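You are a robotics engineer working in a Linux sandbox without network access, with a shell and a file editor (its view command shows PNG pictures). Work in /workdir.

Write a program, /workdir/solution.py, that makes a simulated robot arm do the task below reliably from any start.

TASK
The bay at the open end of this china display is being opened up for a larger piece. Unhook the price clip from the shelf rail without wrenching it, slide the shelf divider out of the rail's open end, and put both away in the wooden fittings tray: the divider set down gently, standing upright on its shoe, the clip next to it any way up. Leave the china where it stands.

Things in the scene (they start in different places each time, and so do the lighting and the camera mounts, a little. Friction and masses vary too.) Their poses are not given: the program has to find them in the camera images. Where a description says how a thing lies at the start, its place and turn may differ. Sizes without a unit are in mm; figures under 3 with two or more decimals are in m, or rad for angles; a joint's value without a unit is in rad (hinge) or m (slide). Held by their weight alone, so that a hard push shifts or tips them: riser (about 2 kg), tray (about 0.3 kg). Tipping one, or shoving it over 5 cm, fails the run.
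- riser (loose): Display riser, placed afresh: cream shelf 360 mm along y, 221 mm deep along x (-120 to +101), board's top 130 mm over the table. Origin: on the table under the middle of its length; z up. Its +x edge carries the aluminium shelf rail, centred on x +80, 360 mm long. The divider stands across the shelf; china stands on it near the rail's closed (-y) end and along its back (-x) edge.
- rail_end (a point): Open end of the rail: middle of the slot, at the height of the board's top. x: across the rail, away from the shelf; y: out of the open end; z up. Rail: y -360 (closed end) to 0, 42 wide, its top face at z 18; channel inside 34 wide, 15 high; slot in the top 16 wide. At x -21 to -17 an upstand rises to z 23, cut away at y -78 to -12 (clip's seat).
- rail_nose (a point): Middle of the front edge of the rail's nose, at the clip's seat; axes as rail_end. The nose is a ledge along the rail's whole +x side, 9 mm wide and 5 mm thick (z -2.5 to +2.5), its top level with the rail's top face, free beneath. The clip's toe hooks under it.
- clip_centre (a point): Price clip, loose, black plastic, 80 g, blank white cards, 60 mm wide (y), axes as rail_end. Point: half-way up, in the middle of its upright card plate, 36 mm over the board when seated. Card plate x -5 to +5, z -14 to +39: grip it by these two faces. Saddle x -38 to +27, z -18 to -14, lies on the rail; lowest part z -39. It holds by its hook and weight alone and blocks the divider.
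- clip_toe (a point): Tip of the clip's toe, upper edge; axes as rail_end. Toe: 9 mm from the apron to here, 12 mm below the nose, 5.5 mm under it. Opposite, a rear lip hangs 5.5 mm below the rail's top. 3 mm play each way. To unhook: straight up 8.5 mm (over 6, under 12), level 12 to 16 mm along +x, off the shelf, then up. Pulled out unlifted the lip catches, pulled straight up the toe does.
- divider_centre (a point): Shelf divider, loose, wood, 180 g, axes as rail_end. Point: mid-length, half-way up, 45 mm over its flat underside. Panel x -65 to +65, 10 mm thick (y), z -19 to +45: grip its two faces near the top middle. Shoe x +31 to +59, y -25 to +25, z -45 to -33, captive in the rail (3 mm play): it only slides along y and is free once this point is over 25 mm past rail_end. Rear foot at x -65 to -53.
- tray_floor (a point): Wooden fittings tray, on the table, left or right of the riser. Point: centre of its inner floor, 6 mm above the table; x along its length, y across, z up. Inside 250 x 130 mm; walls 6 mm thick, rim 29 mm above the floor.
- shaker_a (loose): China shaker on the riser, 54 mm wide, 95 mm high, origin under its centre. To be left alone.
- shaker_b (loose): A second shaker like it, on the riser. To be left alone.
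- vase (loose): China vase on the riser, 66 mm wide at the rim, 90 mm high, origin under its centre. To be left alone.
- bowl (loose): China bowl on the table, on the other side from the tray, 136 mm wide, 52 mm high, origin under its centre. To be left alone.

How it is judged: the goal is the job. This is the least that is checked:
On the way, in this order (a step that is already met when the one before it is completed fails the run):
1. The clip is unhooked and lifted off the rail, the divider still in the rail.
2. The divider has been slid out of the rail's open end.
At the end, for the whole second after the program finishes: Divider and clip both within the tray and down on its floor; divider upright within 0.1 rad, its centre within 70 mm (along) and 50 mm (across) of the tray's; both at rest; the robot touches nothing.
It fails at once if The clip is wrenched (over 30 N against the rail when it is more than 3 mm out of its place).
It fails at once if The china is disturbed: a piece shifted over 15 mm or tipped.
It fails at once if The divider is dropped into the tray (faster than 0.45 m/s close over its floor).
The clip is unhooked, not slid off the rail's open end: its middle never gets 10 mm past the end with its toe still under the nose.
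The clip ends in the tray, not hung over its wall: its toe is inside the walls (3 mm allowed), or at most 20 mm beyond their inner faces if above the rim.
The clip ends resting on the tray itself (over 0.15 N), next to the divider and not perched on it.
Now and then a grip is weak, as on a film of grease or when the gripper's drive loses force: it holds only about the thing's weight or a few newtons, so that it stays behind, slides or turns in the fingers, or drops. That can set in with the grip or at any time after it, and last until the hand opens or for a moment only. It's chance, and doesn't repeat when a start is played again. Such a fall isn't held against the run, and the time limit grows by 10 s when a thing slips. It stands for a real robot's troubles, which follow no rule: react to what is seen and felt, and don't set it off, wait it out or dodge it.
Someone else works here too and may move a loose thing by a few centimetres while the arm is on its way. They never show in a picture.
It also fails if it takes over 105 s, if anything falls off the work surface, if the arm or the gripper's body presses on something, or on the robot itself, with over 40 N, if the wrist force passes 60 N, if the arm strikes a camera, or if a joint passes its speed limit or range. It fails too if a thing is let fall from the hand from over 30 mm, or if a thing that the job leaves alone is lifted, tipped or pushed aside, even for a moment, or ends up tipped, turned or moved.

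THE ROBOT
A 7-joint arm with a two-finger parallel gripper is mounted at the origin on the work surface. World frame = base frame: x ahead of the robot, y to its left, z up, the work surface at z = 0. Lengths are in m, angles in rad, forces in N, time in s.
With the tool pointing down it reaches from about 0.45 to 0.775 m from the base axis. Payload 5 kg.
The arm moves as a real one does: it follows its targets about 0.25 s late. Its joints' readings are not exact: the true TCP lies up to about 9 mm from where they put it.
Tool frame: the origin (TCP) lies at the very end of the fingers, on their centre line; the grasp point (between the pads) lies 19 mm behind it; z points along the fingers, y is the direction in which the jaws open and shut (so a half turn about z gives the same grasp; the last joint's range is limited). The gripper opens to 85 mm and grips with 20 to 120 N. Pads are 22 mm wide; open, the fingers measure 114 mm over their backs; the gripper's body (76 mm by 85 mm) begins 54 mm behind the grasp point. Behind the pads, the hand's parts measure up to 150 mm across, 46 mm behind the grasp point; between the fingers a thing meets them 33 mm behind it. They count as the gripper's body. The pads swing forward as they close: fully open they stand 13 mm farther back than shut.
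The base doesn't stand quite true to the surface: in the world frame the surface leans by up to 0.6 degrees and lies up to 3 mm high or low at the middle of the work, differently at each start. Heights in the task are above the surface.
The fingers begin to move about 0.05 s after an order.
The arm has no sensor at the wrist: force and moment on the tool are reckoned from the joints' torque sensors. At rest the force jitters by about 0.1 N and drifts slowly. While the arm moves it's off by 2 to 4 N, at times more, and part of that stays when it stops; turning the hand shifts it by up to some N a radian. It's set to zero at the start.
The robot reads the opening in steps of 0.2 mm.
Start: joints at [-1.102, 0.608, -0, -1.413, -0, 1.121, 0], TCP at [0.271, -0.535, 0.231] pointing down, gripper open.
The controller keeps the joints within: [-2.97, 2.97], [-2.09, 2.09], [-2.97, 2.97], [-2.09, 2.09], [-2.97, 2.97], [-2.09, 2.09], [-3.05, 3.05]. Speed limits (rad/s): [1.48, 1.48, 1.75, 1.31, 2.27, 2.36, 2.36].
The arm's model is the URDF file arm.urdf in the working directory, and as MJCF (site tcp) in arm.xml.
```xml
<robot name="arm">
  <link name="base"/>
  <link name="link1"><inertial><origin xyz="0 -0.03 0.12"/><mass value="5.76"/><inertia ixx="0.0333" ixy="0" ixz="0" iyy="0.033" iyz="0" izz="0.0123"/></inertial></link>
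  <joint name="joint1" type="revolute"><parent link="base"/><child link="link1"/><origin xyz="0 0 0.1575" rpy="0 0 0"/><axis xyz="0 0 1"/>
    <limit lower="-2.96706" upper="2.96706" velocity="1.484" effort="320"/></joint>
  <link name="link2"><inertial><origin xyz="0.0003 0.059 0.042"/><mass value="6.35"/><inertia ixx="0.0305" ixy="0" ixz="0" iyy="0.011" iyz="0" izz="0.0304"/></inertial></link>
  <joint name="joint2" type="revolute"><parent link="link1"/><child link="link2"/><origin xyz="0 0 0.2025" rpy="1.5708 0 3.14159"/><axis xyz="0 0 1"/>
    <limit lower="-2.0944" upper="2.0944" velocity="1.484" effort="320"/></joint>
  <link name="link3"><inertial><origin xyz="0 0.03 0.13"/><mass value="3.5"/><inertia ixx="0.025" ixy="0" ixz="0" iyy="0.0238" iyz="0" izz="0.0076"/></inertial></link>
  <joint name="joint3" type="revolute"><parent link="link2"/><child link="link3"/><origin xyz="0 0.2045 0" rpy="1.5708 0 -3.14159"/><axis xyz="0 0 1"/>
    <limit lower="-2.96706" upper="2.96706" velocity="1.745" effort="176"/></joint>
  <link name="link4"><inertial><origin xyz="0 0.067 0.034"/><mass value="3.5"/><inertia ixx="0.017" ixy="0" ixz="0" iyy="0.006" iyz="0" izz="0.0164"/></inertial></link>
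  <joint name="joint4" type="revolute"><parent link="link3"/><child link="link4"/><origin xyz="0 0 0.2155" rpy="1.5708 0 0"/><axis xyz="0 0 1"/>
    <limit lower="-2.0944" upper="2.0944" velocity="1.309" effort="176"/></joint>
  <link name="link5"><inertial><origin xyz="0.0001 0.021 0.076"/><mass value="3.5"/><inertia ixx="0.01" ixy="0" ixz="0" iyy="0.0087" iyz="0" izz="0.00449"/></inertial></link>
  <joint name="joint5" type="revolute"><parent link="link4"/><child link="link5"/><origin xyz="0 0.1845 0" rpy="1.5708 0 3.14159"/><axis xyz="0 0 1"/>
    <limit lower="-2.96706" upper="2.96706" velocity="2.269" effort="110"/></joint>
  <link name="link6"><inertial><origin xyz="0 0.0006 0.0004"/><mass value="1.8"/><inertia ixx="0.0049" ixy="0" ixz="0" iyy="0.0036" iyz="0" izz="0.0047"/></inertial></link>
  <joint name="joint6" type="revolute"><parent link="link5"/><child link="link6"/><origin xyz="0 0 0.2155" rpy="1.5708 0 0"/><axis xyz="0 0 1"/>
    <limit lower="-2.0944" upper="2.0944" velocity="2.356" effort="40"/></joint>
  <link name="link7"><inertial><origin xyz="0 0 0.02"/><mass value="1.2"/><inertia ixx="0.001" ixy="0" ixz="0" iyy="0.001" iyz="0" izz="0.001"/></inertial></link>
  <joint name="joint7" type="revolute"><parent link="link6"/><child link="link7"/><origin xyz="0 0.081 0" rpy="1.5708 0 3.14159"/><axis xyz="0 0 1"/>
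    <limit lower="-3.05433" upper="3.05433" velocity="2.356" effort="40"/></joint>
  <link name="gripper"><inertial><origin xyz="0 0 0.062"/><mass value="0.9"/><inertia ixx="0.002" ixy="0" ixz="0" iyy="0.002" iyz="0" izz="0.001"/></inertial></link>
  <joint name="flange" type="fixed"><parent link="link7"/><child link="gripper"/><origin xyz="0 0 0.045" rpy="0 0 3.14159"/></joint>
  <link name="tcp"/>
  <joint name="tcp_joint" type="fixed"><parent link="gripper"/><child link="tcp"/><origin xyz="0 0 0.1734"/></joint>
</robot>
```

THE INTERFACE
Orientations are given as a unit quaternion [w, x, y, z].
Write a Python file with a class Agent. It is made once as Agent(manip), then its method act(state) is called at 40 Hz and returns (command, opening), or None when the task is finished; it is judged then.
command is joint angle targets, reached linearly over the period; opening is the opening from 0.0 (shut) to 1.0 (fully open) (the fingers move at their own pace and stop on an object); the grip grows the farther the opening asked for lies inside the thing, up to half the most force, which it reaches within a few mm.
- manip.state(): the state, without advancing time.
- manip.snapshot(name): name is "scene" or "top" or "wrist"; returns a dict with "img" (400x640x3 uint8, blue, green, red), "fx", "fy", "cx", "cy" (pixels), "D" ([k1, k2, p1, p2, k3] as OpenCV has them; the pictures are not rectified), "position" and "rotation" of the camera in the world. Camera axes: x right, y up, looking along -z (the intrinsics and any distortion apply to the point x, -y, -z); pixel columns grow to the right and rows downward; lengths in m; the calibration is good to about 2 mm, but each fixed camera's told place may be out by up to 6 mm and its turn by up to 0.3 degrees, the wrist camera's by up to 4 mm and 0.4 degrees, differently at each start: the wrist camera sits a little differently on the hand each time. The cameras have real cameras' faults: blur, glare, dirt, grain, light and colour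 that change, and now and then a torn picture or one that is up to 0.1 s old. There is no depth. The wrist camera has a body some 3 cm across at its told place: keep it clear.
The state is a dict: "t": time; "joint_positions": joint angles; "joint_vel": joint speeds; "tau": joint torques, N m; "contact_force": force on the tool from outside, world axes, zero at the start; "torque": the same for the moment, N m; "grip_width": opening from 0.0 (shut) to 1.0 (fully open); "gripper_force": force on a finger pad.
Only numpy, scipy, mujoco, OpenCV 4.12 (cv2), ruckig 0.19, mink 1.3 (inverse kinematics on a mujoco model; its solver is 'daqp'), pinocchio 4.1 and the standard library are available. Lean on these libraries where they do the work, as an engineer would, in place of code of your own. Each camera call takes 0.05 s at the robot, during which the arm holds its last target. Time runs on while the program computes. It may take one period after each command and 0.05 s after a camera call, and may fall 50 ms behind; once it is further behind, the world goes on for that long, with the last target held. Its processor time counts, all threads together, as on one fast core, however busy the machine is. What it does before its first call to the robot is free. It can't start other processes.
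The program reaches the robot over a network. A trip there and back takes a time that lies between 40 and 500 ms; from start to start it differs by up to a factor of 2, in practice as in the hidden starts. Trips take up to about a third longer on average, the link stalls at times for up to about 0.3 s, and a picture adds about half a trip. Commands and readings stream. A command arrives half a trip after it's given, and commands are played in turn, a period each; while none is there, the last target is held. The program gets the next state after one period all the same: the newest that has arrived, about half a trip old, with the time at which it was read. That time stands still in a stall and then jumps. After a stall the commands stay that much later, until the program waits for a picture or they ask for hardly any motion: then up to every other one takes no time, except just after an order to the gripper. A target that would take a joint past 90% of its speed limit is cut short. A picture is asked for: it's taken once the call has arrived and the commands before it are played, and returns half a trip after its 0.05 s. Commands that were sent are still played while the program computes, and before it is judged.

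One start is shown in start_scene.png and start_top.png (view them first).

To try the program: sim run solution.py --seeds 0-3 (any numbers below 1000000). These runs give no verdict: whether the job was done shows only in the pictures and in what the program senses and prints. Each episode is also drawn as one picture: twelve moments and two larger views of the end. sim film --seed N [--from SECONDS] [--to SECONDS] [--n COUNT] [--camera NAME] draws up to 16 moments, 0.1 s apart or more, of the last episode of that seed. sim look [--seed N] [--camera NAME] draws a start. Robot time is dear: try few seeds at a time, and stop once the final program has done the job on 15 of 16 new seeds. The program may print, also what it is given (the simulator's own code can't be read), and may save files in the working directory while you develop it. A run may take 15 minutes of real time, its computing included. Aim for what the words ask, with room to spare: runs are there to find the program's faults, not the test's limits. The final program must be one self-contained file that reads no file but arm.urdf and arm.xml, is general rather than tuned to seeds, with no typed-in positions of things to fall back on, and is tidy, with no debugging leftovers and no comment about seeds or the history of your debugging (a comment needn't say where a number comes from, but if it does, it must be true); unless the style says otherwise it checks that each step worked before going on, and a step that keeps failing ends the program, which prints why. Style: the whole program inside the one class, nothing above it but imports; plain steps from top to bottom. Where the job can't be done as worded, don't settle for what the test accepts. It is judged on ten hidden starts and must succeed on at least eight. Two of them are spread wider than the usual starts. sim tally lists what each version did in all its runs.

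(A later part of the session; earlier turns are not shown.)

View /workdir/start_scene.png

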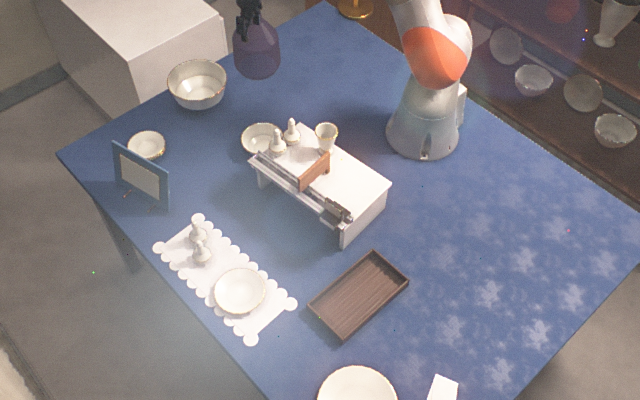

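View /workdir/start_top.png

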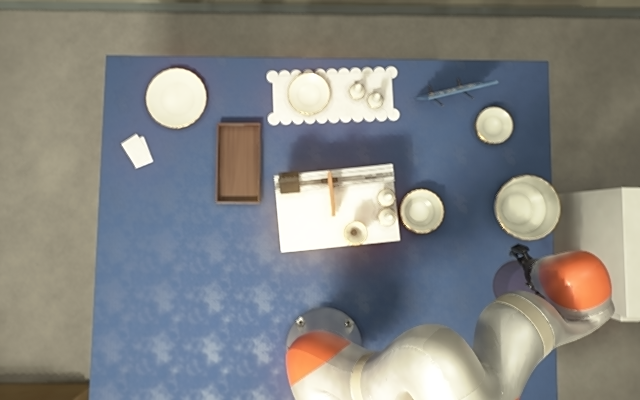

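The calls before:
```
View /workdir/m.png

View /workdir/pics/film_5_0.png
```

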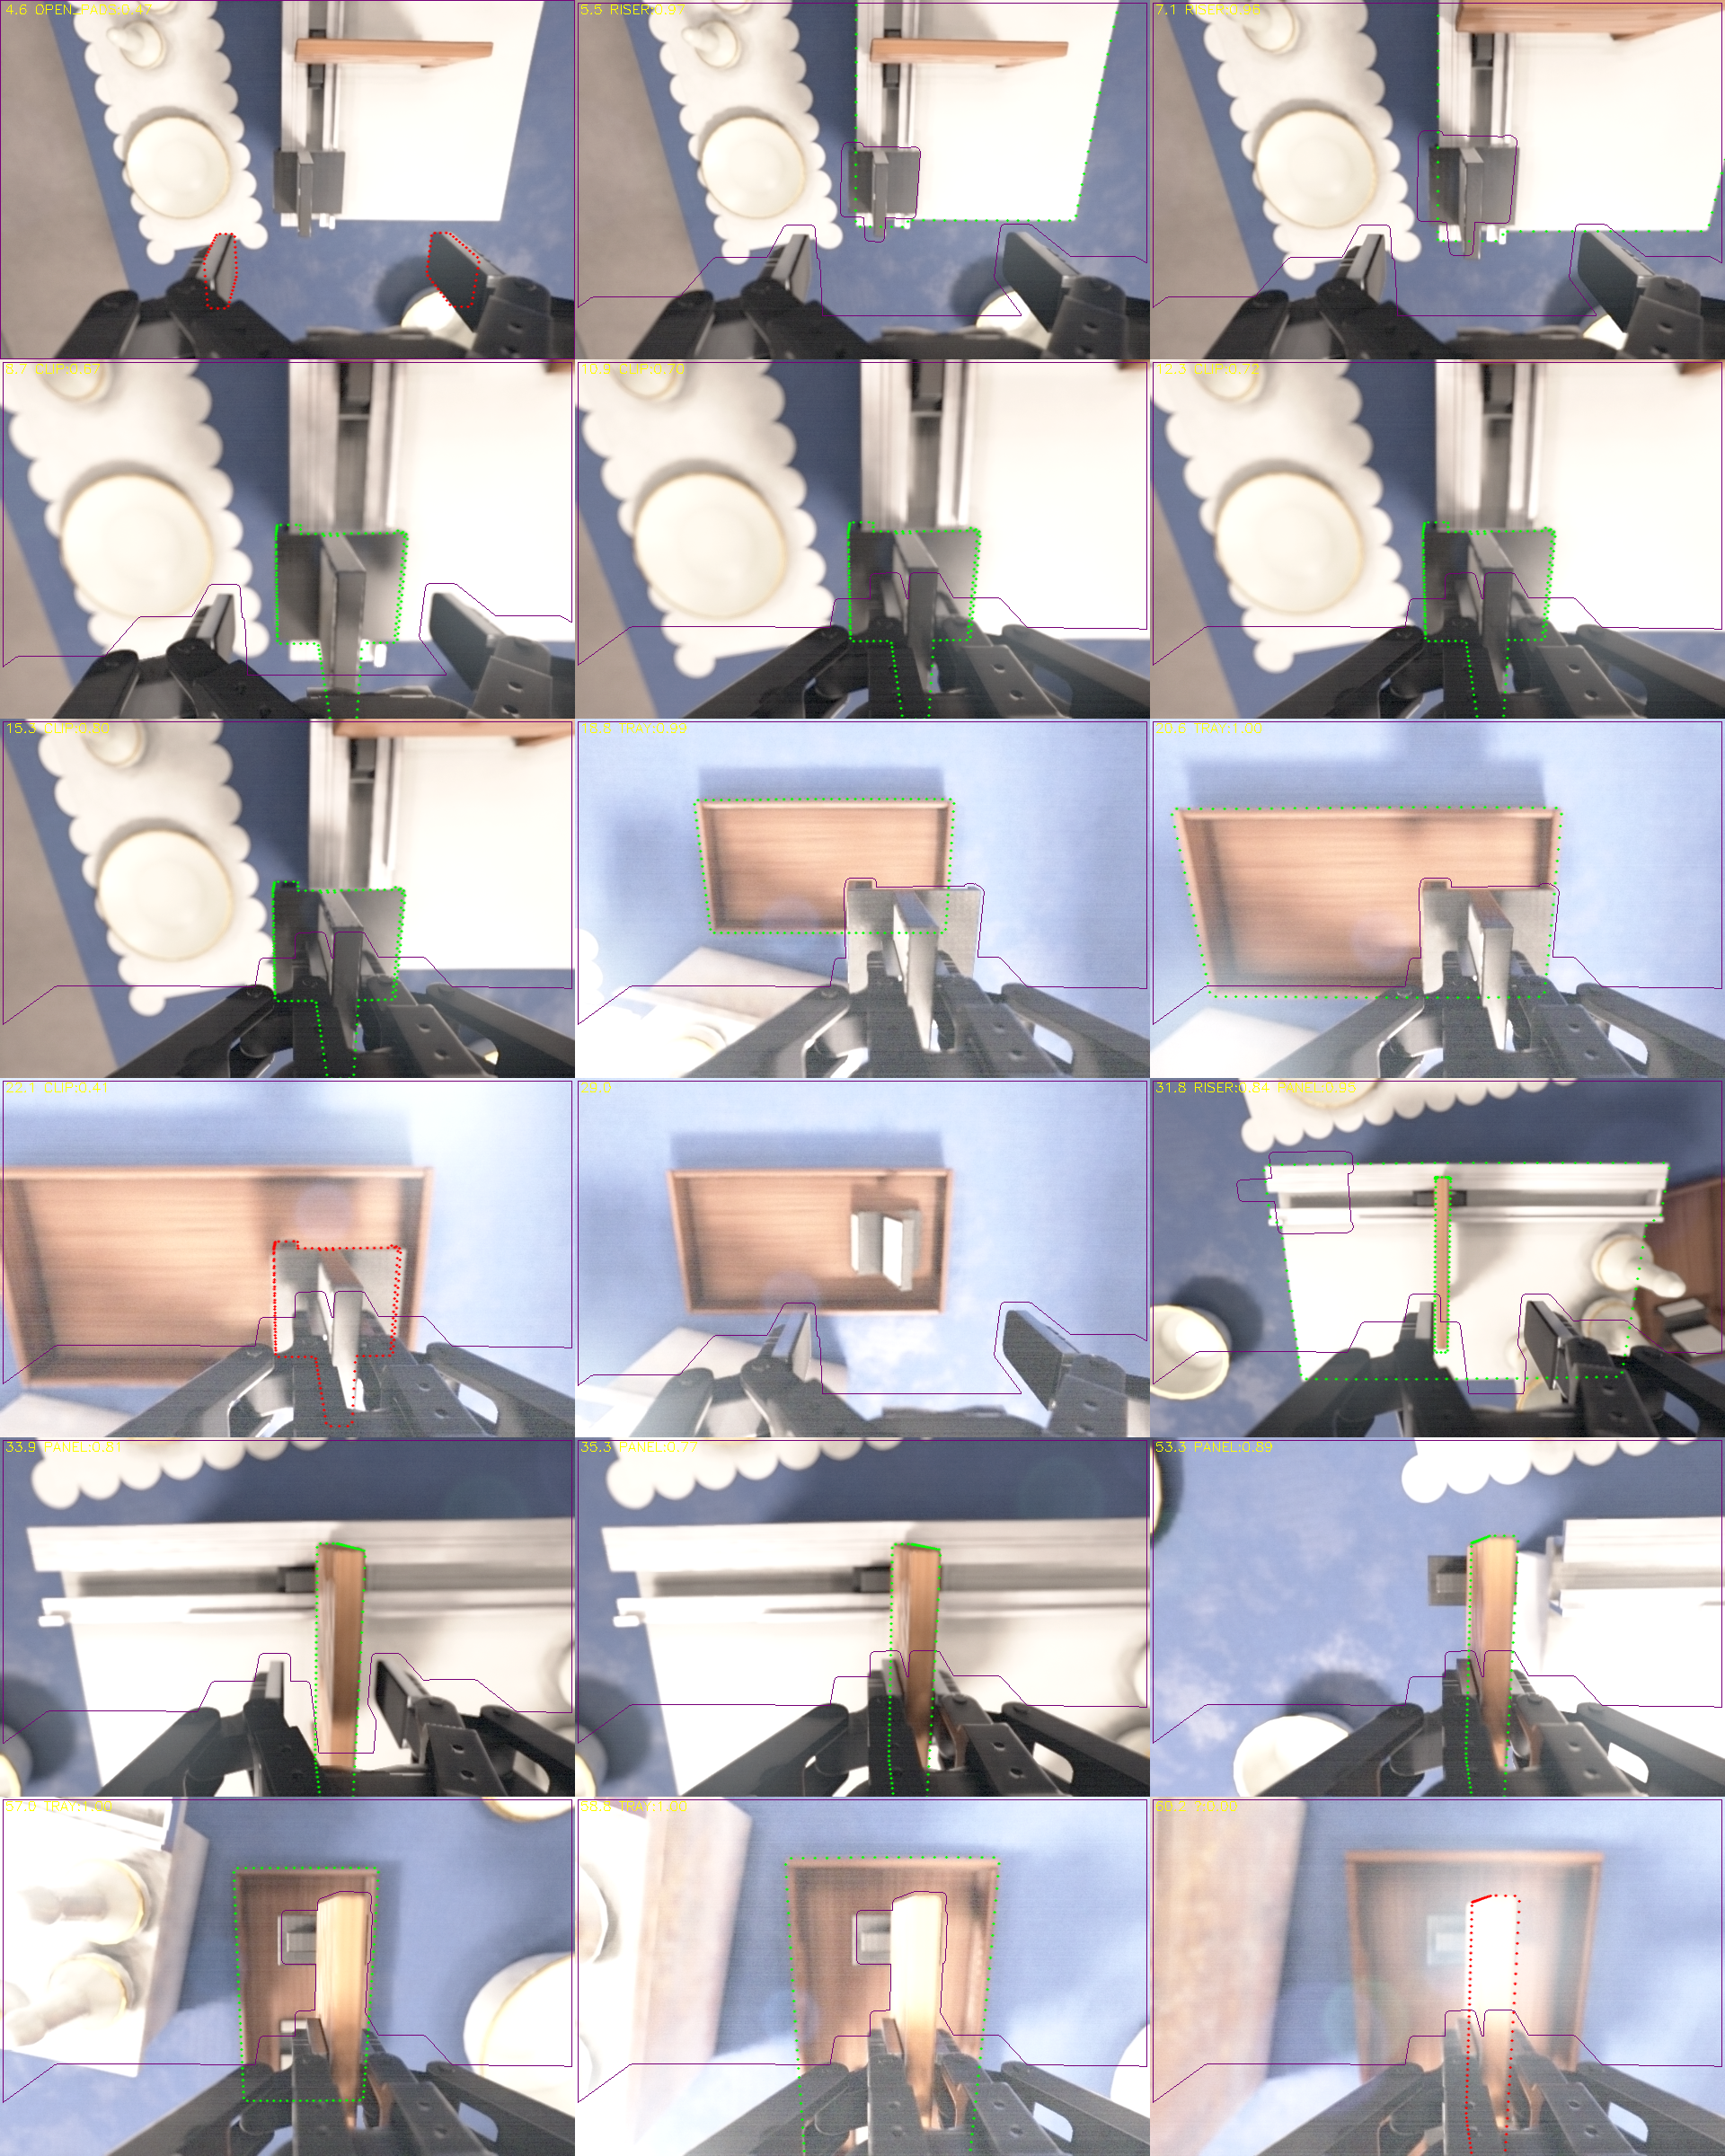

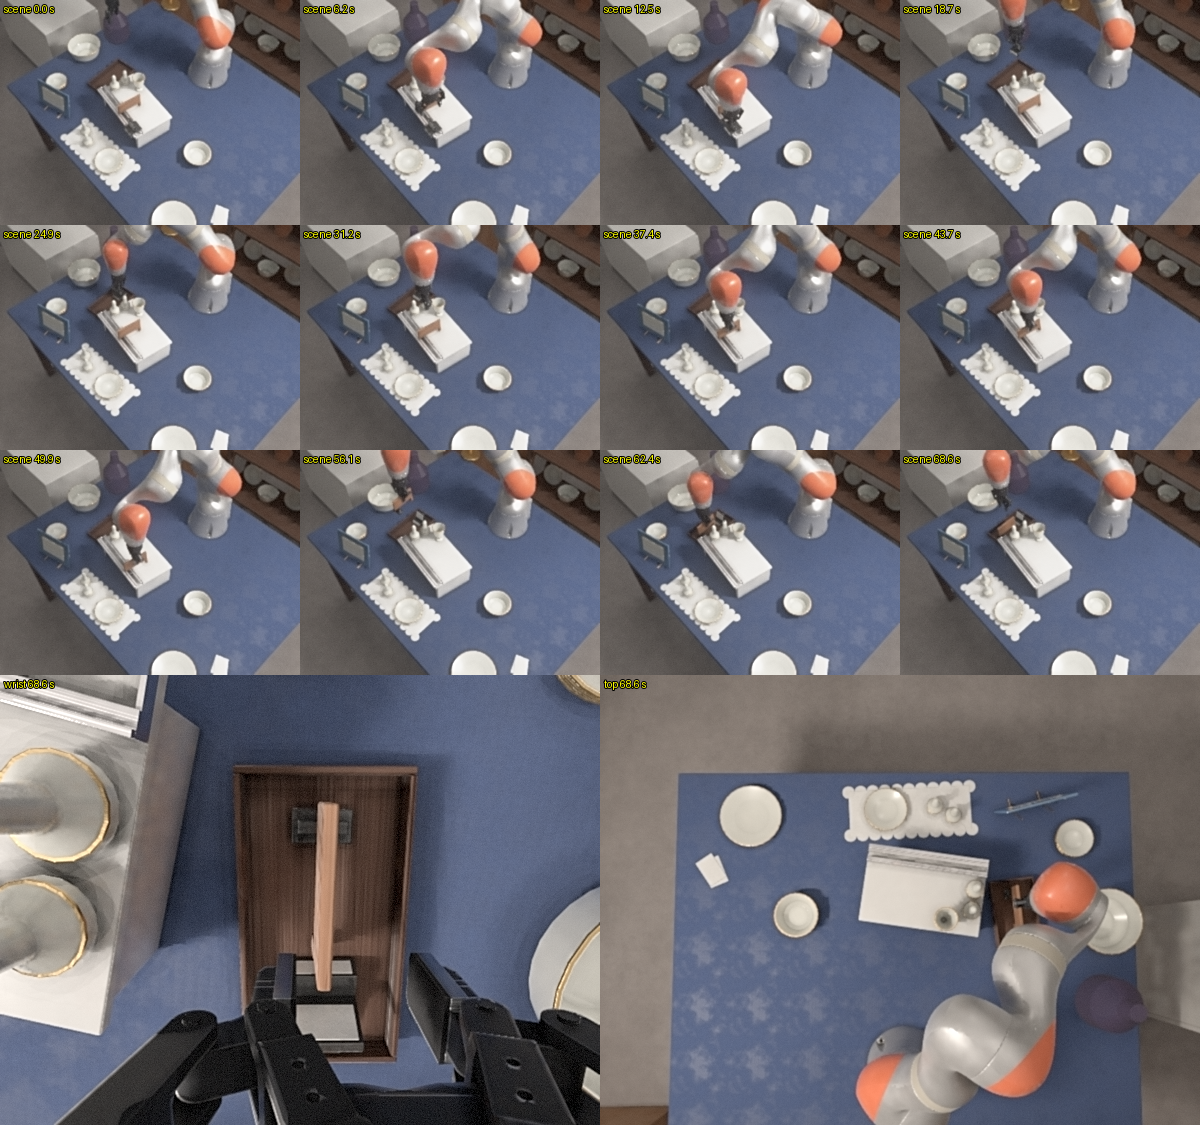

